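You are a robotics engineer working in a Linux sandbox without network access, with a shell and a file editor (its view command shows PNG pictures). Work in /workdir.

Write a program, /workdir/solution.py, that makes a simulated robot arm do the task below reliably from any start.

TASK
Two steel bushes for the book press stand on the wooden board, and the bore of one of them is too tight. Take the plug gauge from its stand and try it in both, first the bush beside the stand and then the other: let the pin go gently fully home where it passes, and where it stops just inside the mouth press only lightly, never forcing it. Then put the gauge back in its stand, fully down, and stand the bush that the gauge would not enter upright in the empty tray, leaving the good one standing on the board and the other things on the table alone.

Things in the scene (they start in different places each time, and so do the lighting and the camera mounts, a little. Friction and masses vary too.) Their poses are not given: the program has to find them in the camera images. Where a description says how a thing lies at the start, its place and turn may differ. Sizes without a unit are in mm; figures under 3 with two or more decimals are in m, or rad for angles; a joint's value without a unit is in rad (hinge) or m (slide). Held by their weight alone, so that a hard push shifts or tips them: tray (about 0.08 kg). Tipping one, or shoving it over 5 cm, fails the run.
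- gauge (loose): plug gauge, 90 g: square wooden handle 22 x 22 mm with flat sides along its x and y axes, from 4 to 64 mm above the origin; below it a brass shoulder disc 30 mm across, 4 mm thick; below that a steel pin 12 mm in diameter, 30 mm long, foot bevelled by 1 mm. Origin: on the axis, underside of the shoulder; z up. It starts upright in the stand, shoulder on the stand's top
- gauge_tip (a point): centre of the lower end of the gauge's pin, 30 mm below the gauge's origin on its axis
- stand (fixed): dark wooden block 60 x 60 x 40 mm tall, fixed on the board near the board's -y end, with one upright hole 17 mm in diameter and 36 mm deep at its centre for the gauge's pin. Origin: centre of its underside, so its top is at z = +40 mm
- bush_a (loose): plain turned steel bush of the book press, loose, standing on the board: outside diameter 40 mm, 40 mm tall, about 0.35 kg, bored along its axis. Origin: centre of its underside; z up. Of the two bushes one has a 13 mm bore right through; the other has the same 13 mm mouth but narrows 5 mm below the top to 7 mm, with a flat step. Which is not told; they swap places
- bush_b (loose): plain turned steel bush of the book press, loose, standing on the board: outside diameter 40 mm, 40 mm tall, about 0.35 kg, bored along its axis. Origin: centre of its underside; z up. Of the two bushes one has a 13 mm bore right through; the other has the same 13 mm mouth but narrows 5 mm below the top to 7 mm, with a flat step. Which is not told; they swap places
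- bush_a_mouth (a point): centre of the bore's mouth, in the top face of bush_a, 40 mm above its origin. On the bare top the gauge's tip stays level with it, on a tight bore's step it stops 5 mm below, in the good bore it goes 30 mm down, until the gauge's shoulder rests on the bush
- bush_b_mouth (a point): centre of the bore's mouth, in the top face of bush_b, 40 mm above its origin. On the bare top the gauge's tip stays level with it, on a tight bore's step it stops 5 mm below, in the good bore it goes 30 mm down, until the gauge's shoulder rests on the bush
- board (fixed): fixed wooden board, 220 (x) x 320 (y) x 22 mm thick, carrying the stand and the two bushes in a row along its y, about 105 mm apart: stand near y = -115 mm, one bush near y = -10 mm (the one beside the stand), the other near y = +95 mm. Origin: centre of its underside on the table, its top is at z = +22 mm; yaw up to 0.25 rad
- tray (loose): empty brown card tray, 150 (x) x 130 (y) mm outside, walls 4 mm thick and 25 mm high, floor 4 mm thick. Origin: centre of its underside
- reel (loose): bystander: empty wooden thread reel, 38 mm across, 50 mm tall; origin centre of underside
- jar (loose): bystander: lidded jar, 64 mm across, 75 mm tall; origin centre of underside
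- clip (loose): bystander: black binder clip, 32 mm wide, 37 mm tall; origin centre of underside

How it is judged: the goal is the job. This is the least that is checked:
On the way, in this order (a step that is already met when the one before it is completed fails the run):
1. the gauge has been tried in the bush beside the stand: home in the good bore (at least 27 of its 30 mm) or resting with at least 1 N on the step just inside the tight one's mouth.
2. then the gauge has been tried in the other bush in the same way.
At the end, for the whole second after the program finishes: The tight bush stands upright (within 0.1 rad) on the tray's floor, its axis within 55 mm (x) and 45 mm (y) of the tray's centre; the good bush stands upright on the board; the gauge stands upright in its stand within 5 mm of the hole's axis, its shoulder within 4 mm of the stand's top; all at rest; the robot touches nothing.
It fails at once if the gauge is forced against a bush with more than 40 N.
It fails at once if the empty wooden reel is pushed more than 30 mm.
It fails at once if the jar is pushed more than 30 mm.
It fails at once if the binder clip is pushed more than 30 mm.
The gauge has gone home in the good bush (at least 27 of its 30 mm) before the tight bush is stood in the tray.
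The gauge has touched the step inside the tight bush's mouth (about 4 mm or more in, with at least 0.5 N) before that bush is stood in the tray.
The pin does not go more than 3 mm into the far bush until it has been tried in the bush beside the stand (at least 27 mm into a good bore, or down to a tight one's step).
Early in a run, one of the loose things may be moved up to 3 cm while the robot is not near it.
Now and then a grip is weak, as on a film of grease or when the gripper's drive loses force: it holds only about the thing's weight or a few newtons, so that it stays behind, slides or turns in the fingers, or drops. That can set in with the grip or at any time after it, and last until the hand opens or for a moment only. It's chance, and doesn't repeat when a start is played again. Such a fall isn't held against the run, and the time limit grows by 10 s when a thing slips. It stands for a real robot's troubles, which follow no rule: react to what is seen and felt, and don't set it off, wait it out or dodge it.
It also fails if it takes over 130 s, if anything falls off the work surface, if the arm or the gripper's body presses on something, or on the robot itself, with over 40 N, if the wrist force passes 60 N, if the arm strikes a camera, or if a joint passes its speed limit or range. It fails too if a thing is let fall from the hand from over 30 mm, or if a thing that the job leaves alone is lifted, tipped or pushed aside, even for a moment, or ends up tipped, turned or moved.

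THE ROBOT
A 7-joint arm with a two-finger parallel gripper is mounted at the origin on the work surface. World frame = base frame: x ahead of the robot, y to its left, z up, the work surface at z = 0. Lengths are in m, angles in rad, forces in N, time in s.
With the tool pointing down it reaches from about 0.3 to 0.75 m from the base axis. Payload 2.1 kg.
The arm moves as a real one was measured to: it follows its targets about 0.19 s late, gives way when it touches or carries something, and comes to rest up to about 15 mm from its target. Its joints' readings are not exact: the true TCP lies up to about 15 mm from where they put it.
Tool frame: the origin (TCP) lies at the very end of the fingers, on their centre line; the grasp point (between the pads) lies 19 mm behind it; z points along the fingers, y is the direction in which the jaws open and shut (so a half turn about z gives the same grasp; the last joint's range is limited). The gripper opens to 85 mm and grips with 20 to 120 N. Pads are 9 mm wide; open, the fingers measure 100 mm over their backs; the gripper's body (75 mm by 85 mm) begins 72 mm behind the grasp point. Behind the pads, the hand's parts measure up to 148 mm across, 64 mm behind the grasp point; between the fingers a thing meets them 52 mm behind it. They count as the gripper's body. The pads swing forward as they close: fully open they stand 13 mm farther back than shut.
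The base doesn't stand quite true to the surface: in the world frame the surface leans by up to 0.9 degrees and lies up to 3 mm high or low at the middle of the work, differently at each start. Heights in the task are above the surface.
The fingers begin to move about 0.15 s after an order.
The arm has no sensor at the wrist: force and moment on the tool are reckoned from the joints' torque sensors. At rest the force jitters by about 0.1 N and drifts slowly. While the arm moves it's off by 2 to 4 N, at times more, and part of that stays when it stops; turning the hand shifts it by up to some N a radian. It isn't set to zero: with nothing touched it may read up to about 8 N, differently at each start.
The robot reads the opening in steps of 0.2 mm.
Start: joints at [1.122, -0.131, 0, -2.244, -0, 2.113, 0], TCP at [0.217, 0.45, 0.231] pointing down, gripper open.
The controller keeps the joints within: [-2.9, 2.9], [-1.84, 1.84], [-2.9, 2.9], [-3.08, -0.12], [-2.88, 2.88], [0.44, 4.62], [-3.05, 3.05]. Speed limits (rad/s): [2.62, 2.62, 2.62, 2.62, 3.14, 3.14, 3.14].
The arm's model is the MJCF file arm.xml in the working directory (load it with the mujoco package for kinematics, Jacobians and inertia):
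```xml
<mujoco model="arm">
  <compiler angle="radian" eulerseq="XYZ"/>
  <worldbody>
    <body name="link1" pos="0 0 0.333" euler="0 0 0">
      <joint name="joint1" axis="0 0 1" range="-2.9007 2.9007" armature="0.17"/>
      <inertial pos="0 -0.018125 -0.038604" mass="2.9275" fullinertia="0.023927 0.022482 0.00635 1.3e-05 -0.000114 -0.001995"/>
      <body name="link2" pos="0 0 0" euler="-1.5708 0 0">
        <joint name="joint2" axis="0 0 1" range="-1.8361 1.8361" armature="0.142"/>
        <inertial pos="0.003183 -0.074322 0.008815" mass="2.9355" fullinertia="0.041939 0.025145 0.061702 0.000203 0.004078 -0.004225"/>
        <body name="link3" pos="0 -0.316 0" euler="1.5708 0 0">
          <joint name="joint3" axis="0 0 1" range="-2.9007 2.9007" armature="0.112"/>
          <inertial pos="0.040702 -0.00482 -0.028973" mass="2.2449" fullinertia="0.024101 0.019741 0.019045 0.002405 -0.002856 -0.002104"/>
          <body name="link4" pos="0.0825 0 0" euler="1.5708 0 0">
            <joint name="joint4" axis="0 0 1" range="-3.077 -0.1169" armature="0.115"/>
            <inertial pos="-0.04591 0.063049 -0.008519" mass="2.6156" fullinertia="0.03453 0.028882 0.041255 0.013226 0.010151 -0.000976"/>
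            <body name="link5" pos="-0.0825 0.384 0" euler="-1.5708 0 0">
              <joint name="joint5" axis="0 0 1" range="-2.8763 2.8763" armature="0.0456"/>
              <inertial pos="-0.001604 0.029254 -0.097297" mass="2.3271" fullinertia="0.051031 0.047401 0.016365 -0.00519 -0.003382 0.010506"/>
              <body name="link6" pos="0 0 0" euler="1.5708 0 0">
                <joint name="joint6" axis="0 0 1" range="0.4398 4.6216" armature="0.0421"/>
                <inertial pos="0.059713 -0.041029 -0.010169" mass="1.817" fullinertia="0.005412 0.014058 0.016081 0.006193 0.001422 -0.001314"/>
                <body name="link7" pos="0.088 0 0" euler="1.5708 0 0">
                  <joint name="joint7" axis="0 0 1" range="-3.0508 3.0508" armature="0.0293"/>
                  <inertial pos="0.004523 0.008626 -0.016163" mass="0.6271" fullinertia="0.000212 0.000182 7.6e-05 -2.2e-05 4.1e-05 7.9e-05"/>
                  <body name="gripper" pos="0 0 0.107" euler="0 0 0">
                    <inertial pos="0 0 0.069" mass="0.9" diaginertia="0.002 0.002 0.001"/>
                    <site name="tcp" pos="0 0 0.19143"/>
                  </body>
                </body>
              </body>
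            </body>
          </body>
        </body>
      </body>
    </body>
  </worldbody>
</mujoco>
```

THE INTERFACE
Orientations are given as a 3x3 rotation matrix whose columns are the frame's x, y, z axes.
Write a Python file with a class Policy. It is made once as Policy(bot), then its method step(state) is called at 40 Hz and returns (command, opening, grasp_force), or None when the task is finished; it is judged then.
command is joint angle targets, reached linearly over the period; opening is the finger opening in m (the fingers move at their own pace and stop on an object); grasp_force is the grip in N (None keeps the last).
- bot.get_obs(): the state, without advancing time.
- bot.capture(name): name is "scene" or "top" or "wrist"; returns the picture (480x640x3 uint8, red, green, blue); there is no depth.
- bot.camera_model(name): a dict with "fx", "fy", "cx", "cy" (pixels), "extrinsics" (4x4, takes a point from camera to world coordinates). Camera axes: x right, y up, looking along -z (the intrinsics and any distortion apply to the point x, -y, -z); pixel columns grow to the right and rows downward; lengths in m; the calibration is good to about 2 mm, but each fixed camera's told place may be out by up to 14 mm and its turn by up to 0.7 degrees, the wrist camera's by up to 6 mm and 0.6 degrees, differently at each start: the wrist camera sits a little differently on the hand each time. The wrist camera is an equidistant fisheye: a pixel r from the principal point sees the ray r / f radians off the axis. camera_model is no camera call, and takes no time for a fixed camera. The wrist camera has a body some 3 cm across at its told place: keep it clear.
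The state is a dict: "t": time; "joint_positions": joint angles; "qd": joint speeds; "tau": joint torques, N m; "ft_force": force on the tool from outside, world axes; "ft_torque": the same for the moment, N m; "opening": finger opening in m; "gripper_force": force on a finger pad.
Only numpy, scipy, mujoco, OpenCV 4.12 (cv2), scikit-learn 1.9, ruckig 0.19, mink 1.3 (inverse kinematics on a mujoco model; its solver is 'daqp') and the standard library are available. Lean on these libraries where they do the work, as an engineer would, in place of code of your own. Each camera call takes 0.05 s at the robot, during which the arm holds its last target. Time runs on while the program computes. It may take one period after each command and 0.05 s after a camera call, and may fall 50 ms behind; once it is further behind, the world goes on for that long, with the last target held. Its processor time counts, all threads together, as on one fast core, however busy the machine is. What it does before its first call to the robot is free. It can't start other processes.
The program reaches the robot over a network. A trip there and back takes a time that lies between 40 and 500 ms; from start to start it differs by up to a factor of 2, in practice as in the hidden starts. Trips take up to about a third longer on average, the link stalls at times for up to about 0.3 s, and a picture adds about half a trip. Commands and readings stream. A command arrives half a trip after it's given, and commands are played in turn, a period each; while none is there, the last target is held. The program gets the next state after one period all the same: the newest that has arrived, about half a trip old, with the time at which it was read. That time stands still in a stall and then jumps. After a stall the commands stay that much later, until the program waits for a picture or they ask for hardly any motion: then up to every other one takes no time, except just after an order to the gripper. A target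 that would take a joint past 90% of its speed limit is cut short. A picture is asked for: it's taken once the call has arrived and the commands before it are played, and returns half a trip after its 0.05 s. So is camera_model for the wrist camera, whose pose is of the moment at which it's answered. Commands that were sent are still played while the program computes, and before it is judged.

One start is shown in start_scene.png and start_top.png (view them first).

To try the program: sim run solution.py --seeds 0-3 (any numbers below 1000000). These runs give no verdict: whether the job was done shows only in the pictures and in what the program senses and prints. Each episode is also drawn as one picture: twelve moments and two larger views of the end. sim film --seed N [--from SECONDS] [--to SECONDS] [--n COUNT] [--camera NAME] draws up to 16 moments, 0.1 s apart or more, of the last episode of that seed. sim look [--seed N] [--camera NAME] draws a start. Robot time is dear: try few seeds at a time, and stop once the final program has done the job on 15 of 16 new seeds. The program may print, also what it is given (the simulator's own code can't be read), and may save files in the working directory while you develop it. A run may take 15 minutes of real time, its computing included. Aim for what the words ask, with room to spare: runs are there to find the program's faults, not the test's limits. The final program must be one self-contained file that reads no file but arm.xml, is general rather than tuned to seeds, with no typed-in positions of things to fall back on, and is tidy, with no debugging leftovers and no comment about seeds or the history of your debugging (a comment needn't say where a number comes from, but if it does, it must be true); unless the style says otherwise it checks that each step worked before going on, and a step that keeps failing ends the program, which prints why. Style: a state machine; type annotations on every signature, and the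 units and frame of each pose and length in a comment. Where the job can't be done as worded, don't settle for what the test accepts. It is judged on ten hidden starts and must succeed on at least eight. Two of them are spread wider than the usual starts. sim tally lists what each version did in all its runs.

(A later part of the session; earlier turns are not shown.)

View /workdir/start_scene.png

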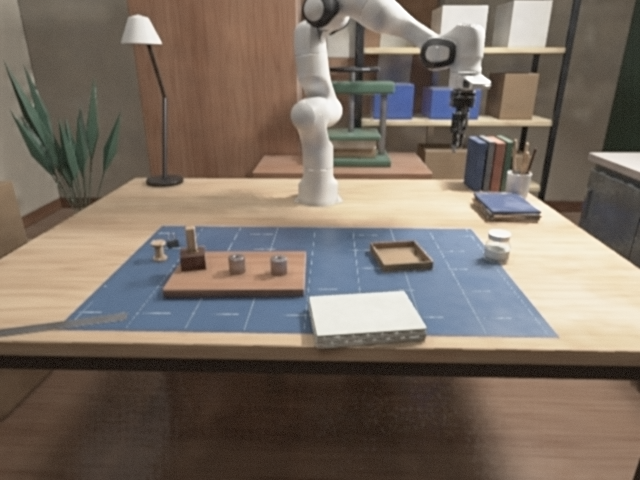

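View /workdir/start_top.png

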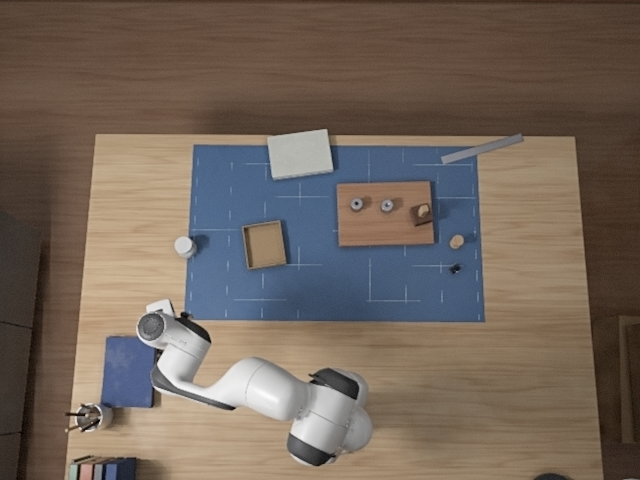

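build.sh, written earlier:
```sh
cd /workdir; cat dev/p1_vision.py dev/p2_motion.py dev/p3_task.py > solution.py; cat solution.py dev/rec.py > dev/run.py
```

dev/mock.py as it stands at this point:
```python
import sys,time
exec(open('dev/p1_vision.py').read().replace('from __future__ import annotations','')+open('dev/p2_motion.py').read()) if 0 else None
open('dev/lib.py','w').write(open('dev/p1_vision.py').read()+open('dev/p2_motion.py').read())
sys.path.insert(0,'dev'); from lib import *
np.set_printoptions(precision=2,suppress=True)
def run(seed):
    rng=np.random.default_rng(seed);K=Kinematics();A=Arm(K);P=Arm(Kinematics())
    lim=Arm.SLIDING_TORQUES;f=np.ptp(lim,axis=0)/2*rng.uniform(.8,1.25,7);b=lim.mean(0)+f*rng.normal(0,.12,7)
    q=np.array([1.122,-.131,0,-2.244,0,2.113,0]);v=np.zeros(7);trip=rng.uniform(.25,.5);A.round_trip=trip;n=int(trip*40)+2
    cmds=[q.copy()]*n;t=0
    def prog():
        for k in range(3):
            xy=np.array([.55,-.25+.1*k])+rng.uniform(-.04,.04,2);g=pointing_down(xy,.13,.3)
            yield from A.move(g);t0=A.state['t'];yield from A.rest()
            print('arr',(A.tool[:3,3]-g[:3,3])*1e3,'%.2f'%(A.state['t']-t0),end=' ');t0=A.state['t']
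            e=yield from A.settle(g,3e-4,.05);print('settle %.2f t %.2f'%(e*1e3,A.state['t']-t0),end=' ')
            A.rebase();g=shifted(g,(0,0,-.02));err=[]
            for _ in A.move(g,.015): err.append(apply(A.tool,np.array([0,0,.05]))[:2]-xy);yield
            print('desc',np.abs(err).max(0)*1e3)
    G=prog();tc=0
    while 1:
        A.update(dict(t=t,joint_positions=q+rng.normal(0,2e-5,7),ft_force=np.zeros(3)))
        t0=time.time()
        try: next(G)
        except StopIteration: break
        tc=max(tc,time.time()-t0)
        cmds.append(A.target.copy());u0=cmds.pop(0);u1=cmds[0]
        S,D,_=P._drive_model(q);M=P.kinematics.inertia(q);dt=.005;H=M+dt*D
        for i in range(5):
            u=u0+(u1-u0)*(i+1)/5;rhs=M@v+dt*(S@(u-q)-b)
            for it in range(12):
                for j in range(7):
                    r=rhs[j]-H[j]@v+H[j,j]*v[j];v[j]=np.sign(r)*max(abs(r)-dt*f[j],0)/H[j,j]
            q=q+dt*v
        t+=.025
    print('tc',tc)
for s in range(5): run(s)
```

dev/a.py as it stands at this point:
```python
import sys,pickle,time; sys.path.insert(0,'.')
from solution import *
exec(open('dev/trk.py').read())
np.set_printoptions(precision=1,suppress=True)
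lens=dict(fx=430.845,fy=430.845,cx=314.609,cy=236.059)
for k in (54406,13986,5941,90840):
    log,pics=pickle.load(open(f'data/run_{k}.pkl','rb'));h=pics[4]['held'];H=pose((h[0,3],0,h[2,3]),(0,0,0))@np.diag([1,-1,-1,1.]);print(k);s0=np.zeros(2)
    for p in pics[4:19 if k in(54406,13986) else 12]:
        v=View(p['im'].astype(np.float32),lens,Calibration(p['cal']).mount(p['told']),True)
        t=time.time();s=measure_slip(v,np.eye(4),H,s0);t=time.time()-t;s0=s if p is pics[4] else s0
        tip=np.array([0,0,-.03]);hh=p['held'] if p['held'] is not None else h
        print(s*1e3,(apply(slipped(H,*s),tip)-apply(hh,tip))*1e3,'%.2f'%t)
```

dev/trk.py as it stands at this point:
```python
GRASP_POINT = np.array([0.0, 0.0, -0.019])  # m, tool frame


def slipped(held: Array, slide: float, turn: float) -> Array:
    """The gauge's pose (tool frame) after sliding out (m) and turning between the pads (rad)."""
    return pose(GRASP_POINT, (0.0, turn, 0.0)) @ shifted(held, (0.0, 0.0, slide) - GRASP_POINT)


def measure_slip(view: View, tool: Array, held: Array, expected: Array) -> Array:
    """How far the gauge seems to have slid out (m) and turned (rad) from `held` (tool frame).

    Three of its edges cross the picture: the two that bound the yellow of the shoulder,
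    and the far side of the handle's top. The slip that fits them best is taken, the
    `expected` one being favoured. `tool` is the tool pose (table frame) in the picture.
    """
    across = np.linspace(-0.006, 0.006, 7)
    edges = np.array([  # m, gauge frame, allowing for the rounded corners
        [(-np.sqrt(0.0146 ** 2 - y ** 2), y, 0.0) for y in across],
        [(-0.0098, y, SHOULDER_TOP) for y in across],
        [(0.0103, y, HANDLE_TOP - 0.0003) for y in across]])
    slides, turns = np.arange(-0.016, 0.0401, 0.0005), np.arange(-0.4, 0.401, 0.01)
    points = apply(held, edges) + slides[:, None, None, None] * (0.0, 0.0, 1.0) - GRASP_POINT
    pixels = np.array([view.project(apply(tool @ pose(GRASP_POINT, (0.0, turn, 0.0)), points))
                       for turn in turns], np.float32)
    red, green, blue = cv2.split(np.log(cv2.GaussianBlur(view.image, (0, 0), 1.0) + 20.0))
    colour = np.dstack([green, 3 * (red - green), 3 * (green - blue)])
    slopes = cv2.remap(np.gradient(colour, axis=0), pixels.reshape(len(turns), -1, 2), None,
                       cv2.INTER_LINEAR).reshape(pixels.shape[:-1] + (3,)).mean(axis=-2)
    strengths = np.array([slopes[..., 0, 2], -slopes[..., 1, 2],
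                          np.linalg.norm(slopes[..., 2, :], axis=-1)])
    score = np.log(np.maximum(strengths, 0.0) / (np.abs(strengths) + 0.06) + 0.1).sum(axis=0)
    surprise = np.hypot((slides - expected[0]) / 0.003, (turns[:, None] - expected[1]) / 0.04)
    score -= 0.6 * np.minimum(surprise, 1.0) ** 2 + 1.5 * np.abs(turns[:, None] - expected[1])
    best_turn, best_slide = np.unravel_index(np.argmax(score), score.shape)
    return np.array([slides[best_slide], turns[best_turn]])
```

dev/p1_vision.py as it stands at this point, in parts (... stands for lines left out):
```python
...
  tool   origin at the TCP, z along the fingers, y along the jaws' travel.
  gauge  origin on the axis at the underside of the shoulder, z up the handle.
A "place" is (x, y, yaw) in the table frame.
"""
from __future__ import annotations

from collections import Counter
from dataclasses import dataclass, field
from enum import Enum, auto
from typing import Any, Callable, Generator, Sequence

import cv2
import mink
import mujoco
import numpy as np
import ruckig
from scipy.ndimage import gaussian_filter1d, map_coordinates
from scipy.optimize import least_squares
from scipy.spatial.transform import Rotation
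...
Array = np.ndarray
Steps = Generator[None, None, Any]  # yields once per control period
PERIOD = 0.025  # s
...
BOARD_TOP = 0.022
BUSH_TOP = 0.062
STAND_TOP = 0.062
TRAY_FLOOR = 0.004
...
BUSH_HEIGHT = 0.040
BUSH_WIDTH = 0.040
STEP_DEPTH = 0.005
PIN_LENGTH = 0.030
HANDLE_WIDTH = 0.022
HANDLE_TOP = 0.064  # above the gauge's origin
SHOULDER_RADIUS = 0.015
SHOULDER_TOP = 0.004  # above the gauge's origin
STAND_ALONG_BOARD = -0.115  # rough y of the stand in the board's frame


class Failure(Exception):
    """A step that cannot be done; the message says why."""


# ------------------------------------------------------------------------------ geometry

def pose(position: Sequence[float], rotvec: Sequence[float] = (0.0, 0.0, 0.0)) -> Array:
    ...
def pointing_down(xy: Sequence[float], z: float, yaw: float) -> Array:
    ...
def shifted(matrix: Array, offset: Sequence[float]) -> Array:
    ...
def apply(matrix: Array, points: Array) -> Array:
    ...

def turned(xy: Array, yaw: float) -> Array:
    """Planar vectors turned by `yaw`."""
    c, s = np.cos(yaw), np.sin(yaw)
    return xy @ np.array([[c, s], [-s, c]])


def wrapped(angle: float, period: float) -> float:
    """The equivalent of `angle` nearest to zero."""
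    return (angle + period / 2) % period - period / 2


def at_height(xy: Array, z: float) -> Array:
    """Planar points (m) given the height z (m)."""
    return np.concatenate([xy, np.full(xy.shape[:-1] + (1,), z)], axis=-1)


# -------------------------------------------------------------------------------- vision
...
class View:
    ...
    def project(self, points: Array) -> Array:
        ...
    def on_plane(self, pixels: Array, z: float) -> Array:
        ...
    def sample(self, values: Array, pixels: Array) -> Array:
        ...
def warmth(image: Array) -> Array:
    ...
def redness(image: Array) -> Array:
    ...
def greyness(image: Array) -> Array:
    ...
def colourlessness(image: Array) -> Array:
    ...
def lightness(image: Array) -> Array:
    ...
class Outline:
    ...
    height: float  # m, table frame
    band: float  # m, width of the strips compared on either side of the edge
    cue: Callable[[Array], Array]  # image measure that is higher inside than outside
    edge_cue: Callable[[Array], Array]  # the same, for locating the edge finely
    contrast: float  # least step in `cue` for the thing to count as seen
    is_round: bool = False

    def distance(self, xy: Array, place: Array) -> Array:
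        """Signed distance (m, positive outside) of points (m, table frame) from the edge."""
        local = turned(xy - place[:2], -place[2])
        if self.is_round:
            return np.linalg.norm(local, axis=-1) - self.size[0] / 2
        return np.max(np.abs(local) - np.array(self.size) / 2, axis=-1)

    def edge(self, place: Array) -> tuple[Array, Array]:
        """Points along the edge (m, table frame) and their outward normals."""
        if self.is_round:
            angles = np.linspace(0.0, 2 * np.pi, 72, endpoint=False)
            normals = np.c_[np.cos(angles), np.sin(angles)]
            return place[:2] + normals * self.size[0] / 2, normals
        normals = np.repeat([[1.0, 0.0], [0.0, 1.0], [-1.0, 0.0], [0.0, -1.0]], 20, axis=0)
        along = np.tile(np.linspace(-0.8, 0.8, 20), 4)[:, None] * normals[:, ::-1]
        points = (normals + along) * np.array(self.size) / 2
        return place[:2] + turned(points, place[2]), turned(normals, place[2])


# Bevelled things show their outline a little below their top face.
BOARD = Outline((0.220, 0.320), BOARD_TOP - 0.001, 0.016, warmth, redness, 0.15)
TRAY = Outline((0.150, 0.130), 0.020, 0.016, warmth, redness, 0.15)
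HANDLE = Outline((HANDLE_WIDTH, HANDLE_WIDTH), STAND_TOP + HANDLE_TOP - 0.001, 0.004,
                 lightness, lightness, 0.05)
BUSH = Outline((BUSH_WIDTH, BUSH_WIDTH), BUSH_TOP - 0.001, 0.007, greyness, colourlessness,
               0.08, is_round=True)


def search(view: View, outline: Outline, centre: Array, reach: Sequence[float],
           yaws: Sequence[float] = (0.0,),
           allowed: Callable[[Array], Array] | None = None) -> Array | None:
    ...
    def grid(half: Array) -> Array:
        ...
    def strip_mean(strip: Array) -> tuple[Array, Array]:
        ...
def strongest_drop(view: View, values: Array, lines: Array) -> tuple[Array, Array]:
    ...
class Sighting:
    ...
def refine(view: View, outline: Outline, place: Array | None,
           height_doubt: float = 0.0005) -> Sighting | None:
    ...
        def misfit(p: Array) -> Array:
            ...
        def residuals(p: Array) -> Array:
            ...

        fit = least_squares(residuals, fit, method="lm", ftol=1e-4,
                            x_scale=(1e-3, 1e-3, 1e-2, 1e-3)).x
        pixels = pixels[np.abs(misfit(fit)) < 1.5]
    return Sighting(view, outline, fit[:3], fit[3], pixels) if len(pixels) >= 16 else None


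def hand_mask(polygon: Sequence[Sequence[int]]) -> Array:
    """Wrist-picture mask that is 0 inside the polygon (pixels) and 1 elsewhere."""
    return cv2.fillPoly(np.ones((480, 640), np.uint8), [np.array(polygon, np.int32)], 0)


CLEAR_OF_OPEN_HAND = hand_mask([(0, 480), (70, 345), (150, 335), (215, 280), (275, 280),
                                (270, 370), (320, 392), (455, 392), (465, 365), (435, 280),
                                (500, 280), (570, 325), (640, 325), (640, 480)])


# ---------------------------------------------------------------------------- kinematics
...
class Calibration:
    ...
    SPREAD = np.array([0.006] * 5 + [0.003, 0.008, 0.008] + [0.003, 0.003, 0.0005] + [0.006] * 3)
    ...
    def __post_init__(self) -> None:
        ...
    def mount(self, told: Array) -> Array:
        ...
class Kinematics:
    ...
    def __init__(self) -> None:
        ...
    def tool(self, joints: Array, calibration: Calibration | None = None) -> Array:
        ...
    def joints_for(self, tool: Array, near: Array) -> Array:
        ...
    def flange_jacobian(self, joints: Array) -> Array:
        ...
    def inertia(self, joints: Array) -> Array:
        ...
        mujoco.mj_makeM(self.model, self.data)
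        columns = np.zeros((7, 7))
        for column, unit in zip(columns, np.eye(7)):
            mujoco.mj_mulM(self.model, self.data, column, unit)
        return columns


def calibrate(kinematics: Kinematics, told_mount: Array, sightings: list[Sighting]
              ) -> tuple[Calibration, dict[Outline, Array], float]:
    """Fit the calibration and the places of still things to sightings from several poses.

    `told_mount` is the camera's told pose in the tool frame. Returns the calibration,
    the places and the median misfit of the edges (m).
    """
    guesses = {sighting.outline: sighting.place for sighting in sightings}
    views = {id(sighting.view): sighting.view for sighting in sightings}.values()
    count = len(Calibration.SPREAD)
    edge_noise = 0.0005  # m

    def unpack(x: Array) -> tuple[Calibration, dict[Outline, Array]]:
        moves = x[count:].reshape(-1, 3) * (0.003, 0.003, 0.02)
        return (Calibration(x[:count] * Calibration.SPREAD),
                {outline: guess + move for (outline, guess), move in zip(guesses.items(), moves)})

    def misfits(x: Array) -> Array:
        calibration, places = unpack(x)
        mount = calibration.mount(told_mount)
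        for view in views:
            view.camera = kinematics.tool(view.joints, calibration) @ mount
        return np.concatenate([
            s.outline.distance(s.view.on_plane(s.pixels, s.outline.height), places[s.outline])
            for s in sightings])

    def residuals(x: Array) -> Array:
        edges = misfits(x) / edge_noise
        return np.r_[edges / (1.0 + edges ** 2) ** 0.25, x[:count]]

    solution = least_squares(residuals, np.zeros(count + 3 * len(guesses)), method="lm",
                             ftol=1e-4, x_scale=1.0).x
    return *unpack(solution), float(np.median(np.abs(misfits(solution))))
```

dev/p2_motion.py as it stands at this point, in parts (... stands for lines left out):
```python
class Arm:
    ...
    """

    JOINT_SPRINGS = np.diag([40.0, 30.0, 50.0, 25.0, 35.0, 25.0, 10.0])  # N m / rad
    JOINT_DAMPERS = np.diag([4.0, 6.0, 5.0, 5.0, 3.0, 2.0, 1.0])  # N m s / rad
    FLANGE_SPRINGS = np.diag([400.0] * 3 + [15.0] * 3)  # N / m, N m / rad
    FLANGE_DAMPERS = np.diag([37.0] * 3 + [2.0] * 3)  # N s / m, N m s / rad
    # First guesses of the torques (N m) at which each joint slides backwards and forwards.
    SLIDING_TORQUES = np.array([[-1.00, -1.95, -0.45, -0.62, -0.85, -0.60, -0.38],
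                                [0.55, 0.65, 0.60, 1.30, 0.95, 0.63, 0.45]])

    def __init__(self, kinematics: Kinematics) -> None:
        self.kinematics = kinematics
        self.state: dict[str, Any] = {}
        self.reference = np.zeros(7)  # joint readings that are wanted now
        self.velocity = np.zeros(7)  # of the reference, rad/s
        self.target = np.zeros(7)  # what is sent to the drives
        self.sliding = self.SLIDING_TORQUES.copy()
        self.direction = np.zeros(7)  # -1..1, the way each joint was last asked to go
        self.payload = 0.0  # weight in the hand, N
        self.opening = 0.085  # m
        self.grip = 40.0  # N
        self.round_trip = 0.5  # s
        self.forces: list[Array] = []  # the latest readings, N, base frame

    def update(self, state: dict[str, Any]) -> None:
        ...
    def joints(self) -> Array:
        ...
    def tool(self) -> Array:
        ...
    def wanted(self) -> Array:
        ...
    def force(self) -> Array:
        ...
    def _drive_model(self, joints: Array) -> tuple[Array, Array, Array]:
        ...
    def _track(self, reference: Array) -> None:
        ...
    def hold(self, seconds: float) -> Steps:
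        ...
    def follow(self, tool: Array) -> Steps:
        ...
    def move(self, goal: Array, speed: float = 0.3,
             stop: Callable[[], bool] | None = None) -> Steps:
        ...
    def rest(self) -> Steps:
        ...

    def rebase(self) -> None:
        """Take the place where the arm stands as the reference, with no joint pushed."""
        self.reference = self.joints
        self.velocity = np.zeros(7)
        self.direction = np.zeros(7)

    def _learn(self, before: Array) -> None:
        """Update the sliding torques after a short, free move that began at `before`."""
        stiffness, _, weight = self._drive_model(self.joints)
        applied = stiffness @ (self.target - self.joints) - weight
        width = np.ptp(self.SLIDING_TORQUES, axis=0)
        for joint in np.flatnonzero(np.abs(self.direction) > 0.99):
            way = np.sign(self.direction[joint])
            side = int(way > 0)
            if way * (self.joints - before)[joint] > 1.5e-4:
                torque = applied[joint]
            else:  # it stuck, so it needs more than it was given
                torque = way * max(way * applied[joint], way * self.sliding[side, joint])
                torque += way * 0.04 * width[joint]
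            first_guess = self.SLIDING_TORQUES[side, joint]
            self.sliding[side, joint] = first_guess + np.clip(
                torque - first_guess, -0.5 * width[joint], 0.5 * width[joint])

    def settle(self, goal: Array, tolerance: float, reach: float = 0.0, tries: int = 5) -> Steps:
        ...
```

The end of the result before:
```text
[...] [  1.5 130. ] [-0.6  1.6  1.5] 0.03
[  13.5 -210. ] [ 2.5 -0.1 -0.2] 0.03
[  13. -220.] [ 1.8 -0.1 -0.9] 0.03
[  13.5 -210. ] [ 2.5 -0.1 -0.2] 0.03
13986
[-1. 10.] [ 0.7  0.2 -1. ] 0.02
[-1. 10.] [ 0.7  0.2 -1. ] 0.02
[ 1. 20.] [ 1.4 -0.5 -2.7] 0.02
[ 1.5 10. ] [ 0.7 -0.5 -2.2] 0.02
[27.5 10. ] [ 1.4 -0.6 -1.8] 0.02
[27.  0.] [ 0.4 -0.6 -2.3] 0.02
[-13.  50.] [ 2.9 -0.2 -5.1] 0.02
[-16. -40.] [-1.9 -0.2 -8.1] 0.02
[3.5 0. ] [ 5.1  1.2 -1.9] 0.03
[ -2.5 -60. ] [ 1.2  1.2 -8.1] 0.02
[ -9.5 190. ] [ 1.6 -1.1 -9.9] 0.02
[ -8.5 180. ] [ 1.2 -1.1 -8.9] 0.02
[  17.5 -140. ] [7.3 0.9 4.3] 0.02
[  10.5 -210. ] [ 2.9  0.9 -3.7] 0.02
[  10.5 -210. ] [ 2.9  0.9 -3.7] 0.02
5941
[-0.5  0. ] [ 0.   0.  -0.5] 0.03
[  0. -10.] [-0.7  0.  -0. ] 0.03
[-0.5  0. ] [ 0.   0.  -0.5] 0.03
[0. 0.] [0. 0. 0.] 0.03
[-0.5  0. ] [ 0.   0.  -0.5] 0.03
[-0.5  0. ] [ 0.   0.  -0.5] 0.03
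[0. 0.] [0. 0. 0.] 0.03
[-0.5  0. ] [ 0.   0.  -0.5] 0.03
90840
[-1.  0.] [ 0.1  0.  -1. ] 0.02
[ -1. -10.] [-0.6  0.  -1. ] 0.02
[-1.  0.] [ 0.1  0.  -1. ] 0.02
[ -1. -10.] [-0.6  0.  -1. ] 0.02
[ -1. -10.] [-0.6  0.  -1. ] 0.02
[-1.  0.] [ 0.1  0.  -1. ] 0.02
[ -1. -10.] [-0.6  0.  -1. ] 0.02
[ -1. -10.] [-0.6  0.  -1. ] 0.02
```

```bash
cd /workdir; python - <<'E'
s=open('dev/p1_vision.py').read()
t=open('dev/trk.py').read().replace("0.0401, 0.0005","0.0481, 0.0005")
t=t.replace("GRASP_POINT = np.array([0.0, 0.0, -0.019])  # m, tool frame\n\n\n","")
s=s.replace("def hand_mask(",t+"\n\ndef hand_mask(")
s=s.replace("STAND_ALONG_BOARD = -0.115  # rough y of the stand in the board's frame\n","""STAND_ALONG_BOARD = -0.115  # rough y of the stand in the board's frame
GRASP_POINT = np.array([0.0, 0.0, -0.019])  # m, tool frame
""")
s=s.replace("from dataclasses import dataclass, field","from dataclasses import dataclass, field, replace")
s=s.replace('''BUSH = Outline(''','''HANDLE_OVER_STEEL = replace(HANDLE, cue=warmth, edge_cue=redness)
BUSH = Outline(''')
s=s.replace('''                                (500, 280), (570, 325), (640, 325), (640, 480)])
''','''                                (500, 280), (570, 325), (640, 325), (640, 480)])
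CLEAR_OF_FULL_HAND = hand_mask([(40, 480), (220, 325), (275, 310), (290, 235), (420, 235),
                                (450, 315), (520, 320), (640, 390), (640, 480)])
''')
s=s.replace('''    def distance(self, xy: Array, place''','''    def raised(self, by: float) -> Outline:
        """The same outline, `by` (m) higher."""
        return replace(self, height=self.height + by)

    def distance(self, xy: Array, place''')
open('dev/p1_vision.py','w').write(s)

s=open('dev/p2_motion.py').read()
s=s.replace("[[-1.00, -1.95, -0.45, -0.62, -0.85, -0.60, -0.38]","[[-1.03, -1.85, -0.45, -0.70, -1.05, -0.60, -0.35]").replace("[0.55, 0.65, 0.60, 1.30, 0.95, 0.63, 0.45]","[0.70, 0.66, 0.60, 1.25, 0.95, 0.68, 0.45]")
s=s.replace('''    def _learn(''','''    def lower(self, distance: float, speed: float, force_limit: float) -> Steps:
        """Aim `distance` (m) farther down, stopping if pushed back by `force_limit` (N).

        Returns how far (m) the hand is then held above where it is aimed.
        """
        baseline = self.force[2]

        def is_blocked() -> bool:
            return self.force[2] - baseline > force_limit

        yield from self.move(shifted(self.wanted, (0.0, 0.0, -distance)), speed, is_blocked)
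        yield from self.rest()
        return self.tool[2, 3] - self.wanted[2, 3]

    def rise_to(self, z: float, speed: float) -> Steps:
        """Go straight up until the TCP is at least at height z (m, table frame)."""
        if z > self.wanted[2, 3]:
            yield from self.move(shifted(self.wanted, (0.0, 0.0, z - self.wanted[2, 3])), speed)

    def stir(self, radius: float) -> Steps:
        """Spiral the reference out to `radius` (m) and back in, so that a pin finds its hole."""
        centre, ticks, turns = self.wanted, 120, 4
        for share in np.arange(1, ticks + 1) / ticks:
            offset = turned(np.array([radius * np.sin(np.pi * share), 0.0]),
                            2 * np.pi * turns * share)
            yield from self.follow(shifted(centre, np.r_[offset, 0.0]))
        yield from self.rest()

    def set_fingers(self, opening: float) -> Steps:
        """Order an opening (m) and wait until the fingers have stopped."""
        self.opening = opening
        since = changed = self.state["t"]
        last = self.state["opening"]
        while (self.state["t"] < max(since + self.round_trip + 0.5, changed + 0.2)
               and self.state["t"] < since + 3.0):
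            if abs(self.state["opening"] - last) > 0.0005:
                last, changed = self.state["opening"], self.state["t"]
            yield from self.hold(PERIOD)

    def _learn(''')
open('dev/p2_motion.py','w').write(s)
E
cat > dev/p3_task.py <<'E'


# ---------------------------------------------------------------------------------- task

GAUGE_WEIGHT = 0.9  # N
BUSH_WEIGHT = 3.4  # N
GRIP_FORCE = 70.0  # N
FULLY_OPEN = 0.085  # m
GAUGE_GRIP_HEIGHT = 0.018  # m, TCP above the gauge's origin
BUSH_GRIP_HEIGHT = 0.013  # m, TCP above the bush's underside
TIP_TRAVEL_HEIGHT = BUSH_TOP + 0.018  # m, table frame, the pin's tip between holes
BUSH_TRAVEL_HEIGHT = BUSH_TOP + 0.020  # m, table frame, the carried bush's underside
SAFE_HEIGHT = 0.175  # m, table frame, TCP clear of the gauge wherever it stands
LIGHT_PRESS = 0.007  # m aimed past a stop; the arm's springs make it about 4 N
FARTHEST_LOOK = 0.745  # m, TCP from the base's axis
SQUARE_YAWS = np.arange(-0.75, 0.8, 0.1)  # rad, covers a quarter turn
TIP = np.array([0.0, 0.0, -PIN_LENGTH])  # m, gauge frame


class State(Enum):
    FIND_BOARD = auto()  # board and tray, roughly, with the top camera
    SURVEY = auto()  # calibrate, and find the stand and bushes, with the wrist camera
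    FIND_GAUGE = auto()
    GRASP_GAUGE = auto()
    LIFT_GAUGE = auto()
    TRY_BUSH = auto()
    LOWER_GAUGE = auto()  # back to where it was lifted from, to take a new grip
    RETURN_GAUGE = auto()
    FIND_BUSH = auto()
    GRASP_BUSH = auto()
    PLACE_BUSH = auto()
    DONE = auto()


MOST_VISITS = {State.FIND_BOARD: 3, State.SURVEY: 3, State.FIND_GAUGE: 7, State.GRASP_GAUGE: 5,
               State.LIFT_GAUGE: 12, State.TRY_BUSH: 7, State.LOWER_GAUGE: 4,
               State.RETURN_GAUGE: 6, State.FIND_BUSH: 6, State.GRASP_BUSH: 5,
               State.PLACE_BUSH: 4}


class Policy:
    """The state machine. Each state is a generator that returns the state to go to next."""

    def __init__(self, bot: Any) -> None:
        self.bot = bot
        self.kinematics = Kinematics()
        self.arm = Arm(self.kinematics)
        self.machine = self.run()
        self.trouble = "nothing"  # the latest thing that went wrong
        self.lens: dict[str, Any] = {}  # of the wrist camera
        self.told_mount = np.eye(4)  # wrist camera, tool frame
        # Places (m and rad, table frame); all are filled in from the pictures.
        self.board = self.tray = self.stand = self.gauge = np.full(3, np.nan)
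        self.bushes: list[Array] = []  # the one beside the stand first
        self.gauge_height = np.nan  # m, table frame, its origin where it stands
        self.bush_base = np.nan  # m, table frame, the tight bush's underside
        self.passes: list[bool] = []  # the verdicts so far, in the order of `bushes`
        self.misses = 0  # tries in a row that did not find the bore
        # What is in the hand.
        self.held_width = 0.0  # m, zero when nothing is held
        self.held = np.eye(4)  # gauge, tool frame
        self.seen_slip = np.zeros(2)  # (m, rad) that a picture shows when the gauge is at `held`
        self.has_slipped = False  # then `held` is only rough
        self.lifted_from = np.eye(4)  # tool pose, table frame
        self.bush_hang = 0.0  # m, from the TCP down to the bush's underside

    def step(self, state: dict[str, Any]) -> tuple[Array, float, float] | None:
        self.arm.update(state)
        try:
            next(self.machine)
        except StopIteration:
            return None
        return self.arm.target, self.arm.opening, GRIP_FORCE

    def run(self) -> Steps:
        handlers: dict[State, Callable[[], Steps]] = {
            State.FIND_BOARD: self.find_board, State.SURVEY: self.survey,
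            State.FIND_GAUGE: self.find_gauge, State.GRASP_GAUGE: self.grasp_gauge,
            State.LIFT_GAUGE: self.lift_gauge, State.TRY_BUSH: self.try_bush,
            State.LOWER_GAUGE: self.lower_gauge, State.RETURN_GAUGE: self.return_gauge,
            State.FIND_BUSH: self.find_bush, State.GRASP_BUSH: self.grasp_bush,
            State.PLACE_BUSH: self.place_bush}
        visits: Counter[State] = Counter()
        state = State.FIND_BOARD
        try:
            while state is not State.DONE:
                visits[state] += 1
                if visits[state] > MOST_VISITS[state]:
                    raise Failure(f"it keeps failing; the last trouble: {self.trouble}")
                state = yield from self.watch_grip(handlers[state]())
            self.report("done: the tight bush is in the tray and the gauge in its stand")
        except Failure as failure:
            self.report(f"giving up in {state.name}: {failure}")

    def watch_grip(self, steps: Steps) -> Steps:
        """Run one state, leaving it at once if the fingers close on nothing."""
        while self.arm.state["opening"] > self.held_width - 0.010:
            try:
                next(steps)
            except StopIteration as end:
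                return end.value
            yield
        was_gauge = self.held_width == HANDLE_WIDTH
        where = self.arm.tool[:2, 3]
        self.held_width = self.arm.payload = 0.0
        self.arm.velocity = np.zeros(7)
        if was_gauge:
            self.gauge = np.r_[where, self.gauge[2]]
            return self.setback("the gauge has left the fingers", State.FIND_GAUGE)
        self.bushes[self.passes.index(False)] = np.r_[where, 0.0]
        return self.setback("the bush has left the fingers", State.FIND_BUSH)

    def report(self, message: str) -> None:
        print(f"{self.arm.state['t']:5.1f} s  {message}")

    def setback(self, trouble: str, state: State) -> State:
        """Note what went wrong; returns the state that deals with it."""
        self.trouble = trouble
        self.report(f"{trouble} -> {state.name}")
        return state

    # ---- looking

    @property
    def mount(self) -> Array:
        """The wrist camera's calibrated pose, tool frame."""
        return self.kinematics.calibration.mount(self.told_mount)

    def capture(self, name: str) -> Array:
        """Take a picture, and judge the network's delay from how long that took."""
        before = self.arm.state["t"]
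        image = self.bot.capture(name).astype(np.float32)
        self.arm.update(self.bot.get_obs())
        trip = (self.arm.state["t"] - before - 0.05) / 1.5  # s
        self.arm.round_trip = max(min(self.arm.round_trip, trip), 0.04)
        return image

    def look(self) -> View:
        """A wrist picture; the arm should be standing still."""
        image = self.capture("wrist")
        clear = CLEAR_OF_FULL_HAND if self.held_width else CLEAR_OF_OPEN_HAND
        return View(image, self.lens, self.arm.tool @ self.mount, True, clear, self.arm.joints)

    def look_down_on(self, xy: Array, z: float, yaw: float) -> Steps:
        """Return a picture from straight above `xy`, the TCP at height z (m, table frame)."""
        tool = pointing_down(xy, z, yaw)
        tool[:2, 3] += xy[:2] - (tool @ self.mount)[:2, 3]
        tool[:2, 3] *= min(1.0, FARTHEST_LOOK / np.linalg.norm(tool[:2, 3]))
        yield from self.arm.move(tool, 0.3 if self.held_width else 0.4)
        yield from self.arm.hold(0.35)
        return self.look()

    def along_board(self, y: float) -> Array:
        """Table-frame x, y (m) of the point at `y` (m) on the board's centre line."""
        return self.board[:2] + turned(np.array([0.0, y]), self.board[2])

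    def ground_under(self, place: Array) -> float:
        """Height (m, table frame) of the board, tray floor or table at a place."""
        if BOARD.distance(place[:2], self.board) < 0:
            return BOARD_TOP
        return TRAY_FLOOR if TRAY.distance(place[:2], self.tray) < 0 else 0.0

    def find_board(self) -> Steps:
        self.lens = self.bot.camera_model("wrist")
        self.told_mount = np.linalg.inv(self.arm.tool) @ self.lens["extrinsics"]
        model = self.bot.camera_model("top")
        view = View(self.capture("top"), model, model["extrinsics"])
        middle, reach = np.array([0.55, 0.0]), (0.28, 0.55)  # m, the arm's working area
        board = search(view, BOARD, middle, reach, np.arange(-0.54, 0.55, 0.06))

        def beside_board(xy: Array) -> Array:
            return BOARD.distance(xy, board) > 0.05

        tray = None if board is None else search(view, TRAY, middle, reach, SQUARE_YAWS,
                                                 beside_board)
        yield from self.arm.hold(PERIOD)
        if tray is None:
            return self.setback("the board and tray are not both in view", State.FIND_BOARD)
        self.board, self.tray = board, tray
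        return State.SURVEY

    def sight_board(self, xy: Array, z: float, yaw: float, sightings: list[Sighting]) -> Steps:
        """Add a sighting of the board from above `xy` (see look_down_on) and recalibrate.

        Returns the picture, or None if the board does not fit it.
        """
        view = yield from self.look_down_on(xy, z, yaw)
        rough = self.board
        if len(sightings) < 2:
            yaws = self.board[2] + np.arange(-0.06, 0.07, 0.03)
            rough = search(view, BOARD, self.board, (0.055, 0.055), yaws)
        sighting = refine(view, BOARD, rough, 0.01)
        if sighting is None:
            return None
        sightings.append(sighting)
        board = sighting.place
        if len(sightings) > 1:
            calibration, board, misfit = calibrate(self.kinematics, self.told_mount, sightings)
            if misfit > 0.0004:
                return None
            self.kinematics.calibration = calibration
            view.camera = self.kinematics.tool(view.joints) @ self.mount
        self.tray = self.tray + board - self.board  # the top camera is as far out for both
        self.board = board
        return view

    def survey(self) -> Steps:
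        sightings: list[Sighting] = []
        view = None
        for y, turn in ((-0.04, np.pi / 2), (-0.09, 0.0)):  # m, rad, board frame
            view = yield from self.sight_board(self.along_board(y), 0.23, self.board[2] + turn,
                                               sightings)
            if view is None:
                return self.setback("the board's edges do not fit the picture", State.SURVEY)
        gauge = search(view, HANDLE, self.along_board(STAND_ALONG_BOARD), (0.05, 0.03),
                       SQUARE_YAWS)
        if gauge is None:
            return self.setback("the gauge is not seen in its stand", State.SURVEY)
        bushes: list[Array] = []

        def is_free(xy: Array) -> Array:
            apart = [np.linalg.norm(xy - place[:2], axis=-1) > 0.038 for place in [gauge] + bushes]
            return (BOARD.distance(xy, self.board) < 0) & np.all(apart, axis=0)

        for _ in range(2):
            bush = search(view, BUSH, self.board, (0.13, 0.17), allowed=is_free)
            if bush is None:
                return self.setback("two bushes are not seen on the board", State.SURVEY)
            bushes.append(bush)
        self.bushes = [bushes[i] for i in np.argsort([level_gap(b, gauge) for b in bushes])]
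        view = yield from self.sight_board(gauge, 0.15, gauge[2], sightings)
        handle = view and refine(view, HANDLE, search(view, HANDLE, gauge, (0.015, 0.015),
                                                      SQUARE_YAWS), 0.005)
        if handle is None or len(handle.pixels) < 30:
            return self.setback("the gauge is not seen clearly from above", State.SURVEY)
        self.stand = self.gauge = handle.place
        self.gauge_height = STAND_TOP
        return State.GRASP_GAUGE

    # ---- the gauge

    def spot_gauge(self, view: View, near: Array) -> tuple[Array, float] | None:
        """Place and origin's height (m, table frame) of the gauge if it stands about `near`."""
        def off_holes(xy: Array) -> Array:
            return np.all([np.linalg.norm(xy - hole[:2], axis=-1) > 0.025
                           for hole in [self.stand] + self.bushes], axis=0)

        # Outline, centre and reach (m) of the search, and heights (m) the origin may have.
        guesses = [(HANDLE, self.stand, 0.03, [STAND_TOP, STAND_TOP + PIN_LENGTH], None)]
        guesses += [(HANDLE_OVER_STEEL, bush, 0.012,
                     [BUSH_TOP, BUSH_TOP + PIN_LENGTH - STEP_DEPTH], None) for bush in self.bushes]
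        guesses = [guess for guess in guesses if level_gap(guess[1], near) < 0.05]
        guesses.append((HANDLE, near, 0.06, [self.ground_under(near) + PIN_LENGTH], off_holes))
        for handle, centre, reach, heights, allowed in guesses:
            for height in heights:
                outline = handle.raised(height - STAND_TOP)
                found = refine(view, outline, search(view, outline, centre, (reach, reach),
                                                     SQUARE_YAWS, allowed), 0.02)
                if (found and len(found.pixels) >= 35
                        and abs(found.height - outline.height) < 0.012):
                    return found.place, height
        return None

    def find_gauge(self) -> Steps:
        self.arm.opening = FULLY_OPEN
        yield from self.arm.hold(0.3)
        yield from self.arm.rise_to(SAFE_HEIGHT, 0.25)
        yaw = self.gauge[2]
        holes = [hole for hole in [self.stand] + self.bushes if level_gap(hole, self.gauge) > 0.02]
        for near in [self.gauge] + holes:
            found = self.spot_gauge((yield from self.look_down_on(near, SAFE_HEIGHT, yaw)), near)
            if found and level_gap(found[0], near) > 0.008:
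                near = found[0]
                view = yield from self.look_down_on(near, SAFE_HEIGHT, yaw)
                found = self.spot_gauge(view, near)
            if found:
                self.gauge, self.gauge_height = found
                break
        else:
            raise Failure("the gauge is not standing anywhere; it may have fallen over")
        is_in_stand = self.gauge_height == STAND_TOP and level_gap(self.gauge, self.stand) < 0.005
        return State.FIND_BUSH if is_in_stand and len(self.passes) == 2 else State.GRASP_GAUGE

    def grasp(self, grip: Array, width: float, tolerance: float) -> Steps:
        """From above, close on a thing `width` (m) wide at the tool pose `grip` (table frame).

        `tolerance` is for the hand's position (m). Returns whether the thing is firmly held.
        """
        arm = self.arm
        lag = yield from arm.lower(arm.wanted[2, 3] - grip[2, 3], 0.1, 10.0)
        if lag > 0.008:
            arm.rebase()
            return False
        yield from arm.settle(grip, tolerance)
        arm.rebase()
        yield from arm.set_fingers(0.0)
        arm.rebase()
        if abs(arm.state["opening"] - width) > 0.006 or arm.state["gripper_force"] < GRIP_FORCE / 3:
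            yield from self.release(width + 0.022)
            return False
        self.held_width = width
        return True

    def release(self, opening: float) -> Steps:
        """Stop pressing and open the fingers to `opening` (m)."""
        self.held_width = self.arm.payload = 0.0
        self.arm.rebase()
        yield from self.arm.set_fingers(opening)
        if self.arm.state["opening"] < opening - 0.010:
            raise Failure("the fingers do not open")

    def grasp_gauge(self) -> Steps:
        arm = self.arm
        grip = pointing_down(self.gauge, self.gauge_height + GAUGE_GRIP_HEIGHT, self.gauge[2])
        arm.opening = 0.055
        yield from arm.move(shifted(grip, (0.0, 0.0, 0.065)))
        if not (yield from self.grasp(grip, HANDLE_WIDTH, 0.0007)):
            return self.setback("no firm grip on the gauge", State.FIND_GAUGE)
        # The jaws centre and square the handle; along the pads it stays as it stood.
        stood = np.linalg.inv(arm.tool) @ pose(np.r_[self.gauge[:2], self.gauge_height])
        self.held = (pose((stood[0, 3], 0.0, stood[2, 3]), (0.0, -np.arcsin(stood[0, 2]), 0.0))
                     @ np.diag([1.0, -1.0, -1.0, 1.0]))
        self.seen_slip = measure_slip(self.look(), arm.tool, self.held, np.zeros(2))
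        self.has_slipped = False
        arm.payload = GAUGE_WEIGHT
        return State.LIFT_GAUGE

    def note_slip(self, view: View) -> Array | None:
        """If the gauge has moved in the fingers, allow for it and return how far (m, rad)."""
        slip = measure_slip(view, self.arm.tool, self.held, self.seen_slip) - self.seen_slip
        if abs(slip[0]) < 0.0018 and abs(slip[1]) < 0.025:
            return None
        self.held = slipped(self.held, *slip)
        self.has_slipped = True
        self.report(f"the gauge slid {slip[0] * 1e3:+.1f} mm and turned {slip[1]:+.2f} rad")
        return slip

    def tool_for_tip(self, xy: Array, z: float) -> Array:
        """Tool pose that holds the gauge upright, its tip at xy, z (m, table frame)."""
        upright = pose((xy[0], xy[1], z + PIN_LENGTH), (0.0, 0.0, self.gauge[2]))
        return upright @ np.linalg.inv(self.held)

    def depth(self, tool: Array | None = None) -> float:
        """How far (m) the tip is below the holes' mouths, now or at a tool pose (table frame)."""
        return BUSH_TOP - apply((self.arm.tool if tool is None else tool) @ self.held, TIP)[2]

    def raise_tip(self, z: float) -> Steps:
        """Draw the gauge straight up until its tip is at least at z (m, table frame)."""
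        wanted = self.arm.wanted
        yield from self.arm.rise_to(wanted[2, 3] + z - BUSH_TOP + self.depth(wanted), 0.06)

    def hover_over(self, hole: Array, gap: float, tolerance: float) -> Steps:
        """Bring the tip to rest `gap` (m) over a hole's place, to within `tolerance` (m)."""
        goal = self.tool_for_tip(hole, BUSH_TOP + gap)
        yield from self.arm.move(shifted(goal, (0.0, 0.0, 0.013)))
        yield from self.arm.move(goal, 0.05)
        yield from self.arm.rest()
        yield from self.arm.settle(goal, tolerance, apply(self.held, TIP)[2])
        self.arm.rebase()

    def aim_at_depth(self, depth: float, speed: float) -> Steps:
        """Push the tip gently towards `depth` (m) below the mouth at `speed` (m/s)."""
        yield from self.arm.lower(depth - self.depth(self.arm.wanted), speed, 7.0)

    def lift_gauge(self) -> Steps:
        self.arm.rebase()
        self.lifted_from = self.arm.tool
        yield from self.raise_tip(TIP_TRAVEL_HEIGHT)
        yield from self.arm.hold(0.2)
        slip = self.note_slip(self.look())
        if slip is not None and slip[0] > 0 and abs(slip[1]) < 0.08:
            return self.setback("the gauge slid while being lifted", State.LOWER_GAUGE)
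        if self.has_slipped or self.misses >= 2:
            self.misses = 0
            return self.setback("the gauge needs a new grip", State.RETURN_GAUGE)
        return State.TRY_BUSH if len(self.passes) < 2 else State.RETURN_GAUGE

    def lower_gauge(self) -> Steps:
        yield from self.arm.rest()
        self.gauge = np.r_[self.lifted_from[:2, 3], self.gauge[2]]
        yield from self.arm.lower(self.arm.wanted[2, 3] - self.lifted_from[2, 3], 0.015, 3.0)
        yield from self.release(0.055)
        return State.FIND_GAUGE

    def try_bush(self) -> Steps:
        arm, index = self.arm, len(self.passes)
        height = self.tool_for_tip(self.bushes[index], TIP_TRAVEL_HEIGHT)[2, 3]
        view = yield from self.look_down_on(self.bushes[index], height, self.gauge[2])
        if self.note_slip(view) is not None:
            return self.setback("the gauge slipped on the way", State.RETURN_GAUGE)
        bush = refine(view, BUSH, search(view, BUSH, self.bushes[index], (0.04, 0.04)), 0.003)
        if bush is None or len(bush.pixels) < 40:
            return self.setback("the bush is not seen clearly", State.TRY_BUSH)
        self.bushes[index] = bush.place
        yield from self.hover_over(bush.place, 0.005, 0.0003)

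        unloaded = arm.force[2]  # N
        yield from self.aim_at_depth(STEP_DEPTH + LIGHT_PRESS, 0.012)
        if not (self.is_on_step() or self.is_past_step()):
            self.report(f"the pin stopped {self.depth() * 1e3:.1f} mm in; feeling for the bore")
            yield from arm.stir(0.004 + 0.002 * self.misses)
        if self.is_on_step() and arm.force[2] - unloaded < 2.0:
            yield from arm.lower(0.003, 0.012, 7.0)
        if self.note_slip(self.look()) is not None:
            return State.LIFT_GAUGE
        if self.is_past_step():
            yield from self.aim_at_depth(PIN_LENGTH + LIGHT_PRESS, 0.02)
            if not self.is_home():
                yield from arm.stir(0.003)
            if self.note_slip(self.look()) is not None:
                return State.LIFT_GAUGE

        felt = f"{self.depth() * 1e3:.1f} mm in, pressing {arm.force[2] - unloaded:.1f} N"
        if not (self.is_home() or self.is_on_step()):
            self.misses += 1
            return self.setback(f"the pin is neither home nor on a step: {felt}", State.LIFT_GAUGE)
        self.misses = 0
        self.passes.append(self.is_home())
        self.report(f"the {('near', 'far')[index]} bush is "
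                    f"{'good' if self.passes[-1] else 'tight'}: {felt}")
        if len(self.passes) == 2 and self.passes[0] == self.passes[1]:
            self.passes = []
            return self.setback("both bushes felt alike", State.LIFT_GAUGE)
        return State.LIFT_GAUGE

    def is_on_step(self) -> bool:
        return bool(abs(self.depth() - STEP_DEPTH) < 0.002)

    def is_past_step(self) -> bool:
        return bool(self.depth() > STEP_DEPTH + 0.004)

    def is_home(self) -> bool:
        return bool(self.depth() > PIN_LENGTH - 0.002)

    def return_gauge(self) -> Steps:
        arm = self.arm
        doubt = 0.008 if self.has_slipped else 0.0  # m, in how far down the tip hangs
        yield from self.raise_tip(TIP_TRAVEL_HEIGHT + doubt)
        yield from self.hover_over(self.stand, 0.005 + doubt, 0.0008)
        if self.note_slip(self.look()) is not None:
            return self.setback("the gauge slipped on the way", State.RETURN_GAUGE)
        yield from self.aim_at_depth(LIGHT_PRESS + doubt, 0.02)
        if self.depth() < self.depth(arm.wanted) - 0.004:
            self.report("the pin is on the stand's top; feeling for the hole")
            yield from arm.stir(0.009)
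        yield from self.aim_at_depth(PIN_LENGTH + LIGHT_PRESS + doubt / 2, 0.025)
        if self.depth() < PIN_LENGTH - 0.003 - doubt:
            arm.rebase()
            return self.setback("the gauge does not go down in its stand", State.RETURN_GAUGE)
        yield from self.release(0.055)
        self.gauge = np.r_[self.stand[:2], self.gauge[2]]
        return State.FIND_GAUGE

    # ---- the tight bush

    def find_bush(self) -> Steps:
        arm, tight = self.arm, self.passes.index(False)
        arm.opening = FULLY_OPEN
        yield from arm.rise_to(0.15, 0.25)

        def off_good_bush(xy: Array) -> Array:
            return np.linalg.norm(xy - self.bushes[1 - tight][:2], axis=-1) > 0.025

        for reach, height in ((0.05, 0.16), (0.13, 0.23), (0.05, 0.16)):  # m
            near = self.bushes[tight]
            view = yield from self.look_down_on(near, height, self.board[2] + np.pi / 2)
            self.bush_base = self.ground_under(near)
            outline = BUSH.raised(self.bush_base - BOARD_TOP)
            bush = refine(view, outline, search(view, outline, near, (reach, reach),
                                                allowed=off_good_bush), 0.02)
            if bush is None or len(bush.pixels) < 50:
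                continue
            self.bushes[tight] = bush.place
            if level_gap(bush.place, near) < 0.015 and abs(bush.height - outline.height) < 0.012:
                break
        else:
            raise Failure("the tight bush is not seen standing; it may have fallen over")
        is_in_tray = TRAY.distance(bush.place[:2], self.tray) < -BUSH_WIDTH / 2
        return State.DONE if is_in_tray else State.GRASP_BUSH

    def finger_room(self, bush: Array, yaw: float) -> float:
        """Room (m) beside the fingers when they straddle the bush's place at a tool yaw."""
        fingers = bush[:2] + turned(np.array([[0.0, 0.04], [0.0, -0.04]]), yaw)
        gaps = [np.linalg.norm(fingers - self.stand[:2], axis=1) - 0.045,
                BUSH.distance(fingers, self.bushes[self.passes.index(True)]),
                TRAY.distance(fingers, self.tray)]
        if self.bush_base < BOARD_TOP:
            gaps.append(BOARD.distance(fingers, self.board))
        return float(np.min(gaps))

    def grasp_bush(self) -> Steps:
        arm, bush = self.arm, self.bushes[self.passes.index(False)]
        yaws = self.board[2] + np.radians([90, 60, 30, 0, -30, -60])
        yaw = yaws[np.argmax([min(self.finger_room(bush, yaw), 0.04) for yaw in yaws])]
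        grip = pointing_down(bush, self.bush_base + BUSH_GRIP_HEIGHT, yaw)
        arm.opening = 0.065
        yield from arm.move(pointing_down(bush, 0.14, yaw))
        if not (yield from self.grasp(grip, BUSH_WIDTH, 0.0012)):
            return self.setback("no firm grip on the bush", State.FIND_BUSH)
        self.bush_hang = arm.tool[2, 3] - self.bush_base
        arm.payload = BUSH_WEIGHT
        yield from arm.rise_to(BUSH_TRAVEL_HEIGHT + self.bush_hang, 0.1)
        yield from arm.rest()
        return State.PLACE_BUSH

    def place_bush(self) -> Steps:
        arm = self.arm
        height = BUSH_TRAVEL_HEIGHT + self.bush_hang
        yield from arm.rise_to(height, 0.1)
        yield from arm.move(pointing_down(self.tray, height, self.tray[2] + np.pi / 2), 0.25)
        yield from arm.hold(0.3)
        tray = search(self.look(), TRAY, self.tray, (0.06, 0.06),
                      self.tray[2] + np.arange(-0.4, 0.41, 0.1))
        if tray is None:
            return self.setback("the tray is not seen", State.PLACE_BUSH)
        self.tray = tray
        gap = 0.03  # m, allows for a bush that has slid down in the fingers
        above = pointing_down(tray, TRAY_FLOOR + self.bush_hang + gap, tray[2] + np.pi / 2)
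        yield from arm.move(shifted(above, (0.0, 0.0, 0.02)), 0.15)
        yield from arm.move(above, 0.1)
        yield from arm.rest()
        for distance in (gap + LIGHT_PRESS, LIGHT_PRESS, LIGHT_PRESS):
            if (yield from arm.lower(distance, 0.025, 4.0)) > 0.003:
                break
        else:
            return self.setback("the bush does not reach the tray's floor", State.PLACE_BUSH)
        yield from self.release(0.062)
        self.bushes[self.passes.index(False)] = np.r_[arm.tool[:2, 3], 0.0]
        yield from arm.rise_to(arm.wanted[2, 3] + BUSH_HEIGHT, 0.15)
        return State.FIND_BUSH
E
python - <<'E'
s=open('/workdir/dev/p1_vision.py').read()
a=s.index('def wrapped(');b=s.index('def at_height')
s=s[:a]+'''def level_gap(first: Array, second: Array) -> float:
    """Distance (m) in x and y between two places."""
    return float(np.linalg.norm(first[:2] - second[:2]))


'''+s[b:]
a=s.index('def calibrate(')
s=s[:a]+'''def calibrate(kinematics: Kinematics, told_mount: Array,
              sightings: list[Sighting]) -> tuple[Calibration, Array, float]:
    """Fit the calibration to sightings of one fixed thing from several poses of the hand.

    `told_mount` is the camera's told pose in the tool frame. Returns the calibration,
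    the thing's place and the median misfit of its edges (m).
    """
    count = len(Calibration.SPREAD)
    edge_noise = 0.0005  # m

    def unpack(x: Array) -> tuple[Calibration, Array]:
        return (Calibration(x[:count] * Calibration.SPREAD),
                sightings[-1].place + x[count:] * (0.003, 0.003, 0.02))

    def misfits(x: Array) -> Array:
        calibration, place = unpack(x)
        mount = calibration.mount(told_mount)
        distances = []
        for s in sightings:
            view = replace(s.view, camera=kinematics.tool(s.view.joints, calibration) @ mount)
            distances.append(s.outline.distance(view.on_plane(s.pixels, s.outline.height), place))
        return np.concatenate(distances)

    def residuals(x: Array) -> Array:
        edges = misfits(x) / edge_noise
        return np.r_[edges / (1.0 + edges ** 2) ** 0.25, x[:count]]

    solution = least_squares(residuals, np.zeros(count + 3), method="lm", ftol=1e-4,
                             x_scale=1.0).x
    return *unpack(solution), float(np.median(np.abs(misfits(solution))))
'''
open('/workdir/dev/p1_vision.py','w').write(s)
s=open('/workdir/dev/p2_motion.py').read()
s=s.replace("        self.grip = 40.0  # N\n","")
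open('/workdir/dev/p2_motion.py','w').write(s)
s=open('/workdir/dev/rec.py').read()
s+='''    def watch_grip(s,steps):
        t=s.arm.state['t'];r=yield from super().watch_grip(steps)
        s.tl=getattr(s,'tl','')+'%s %.1f|'%(steps.__name__,s.arm.state['t']-t)
        if r is State.DONE: print(s.tl)
        return r
'''
open('/workdir/dev/rec.py','w').write(s)
E
sh dev/build.sh; sim run dev/run.py --seeds 4-6
```

```text
seed 4: ran (104.01 s, 0.4 s of it while the program computed)
  peaks (forces smoothed over 0.04 s; joint_speed as a share of its limit): {'wrist_N': 6.23, 'joint_speed': 0.55}
  printed:
    key 40946
     24.9 s  the gauge slid +2.0 mm and turned +0.00 rad
     26.8 s  the gauge needs a new grip -> RETURN_GAUGE
     57.0 s  the near bush is good: 30.3 mm in, pressing 5.5 N
     66.8 s  the far bush is tight: 4.8 mm in, pressing 4.6 N
    find_board 1.1|survey 8.4|grasp_gauge 4.5|lift_gauge 2.1|try_bush 8.8|lift_gauge 1.9|return_gauge 9.3|find_gauge 3.4|grasp_gauge 4.6|lift_gauge 2.1|try_bush 10.9|lift_gauge 2.1|try_bush 7.7|lift_gauge 1.8|return_gauge 8.8|find_gauge 3.4|find_bush 2.8|grasp_bush 5.8|place_bush 10.1|find_bush 3.0|
    102.3 s  done: the tight bush is in the tray and the gauge in its stand
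seed 5: ran (85.77 s, 0.41 s of it while the program computed)
  peaks (forces smoothed over 0.04 s; joint_speed as a share of its limit): {'wrist_N': 7.57, 'joint_speed': 0.56}
  printed:
    key 73360
     29.2 s  the near bush is tight: 6.4 mm in, pressing 3.1 N
     43.5 s  the far bush is good: 31.9 mm in, pressing 3.6 N
    find_board 1.4|survey 8.7|grasp_gauge 6.3|lift_gauge 2.2|try_bush 10.5|lift_gauge 1.8|try_bush 12.5|lift_gauge 2.3|return_gauge 11.2|find_gauge 3.4|find_bush 3.0|grasp_bush 7.2|place_bush 10.3|find_bush 3.2|
     84.1 s  done: the tight bush is in the tray and the gauge in its stand
seed 6: ran (79.2 s, 0.4 s of it while the program computed)
  peaks (forces smoothed over 0.04 s; joint_speed as a share of its limit): {'wrist_N': 8.76, 'joint_speed': 0.59}
  printed:
    key 31095
     26.5 s  the near bush is tight: 6.5 mm in, pressing 4.3 N
     41.5 s  the far bush is good: 32.0 mm in, pressing 3.1 N
    find_board 0.9|survey 8.7|grasp_gauge 4.7|lift_gauge 2.2|try_bush 10.1|lift_gauge 1.8|try_bush 13.1|lift_gauge 2.1|return_gauge 9.0|find_gauge 3.3|find_bush 2.7|grasp_bush 6.2|place_bush 9.8|find_bush 3.0|
     77.6 s  done: the tight bush is in the tray and the gauge in its stand
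seed 4 drawn, picture: /workdir/pics/film_13_4.png
seed 5 drawn, picture: /workdir/pics/film_13_5.png
seed 6 drawn, picture: /workdir/pics/film_13_6.png
3 run
```

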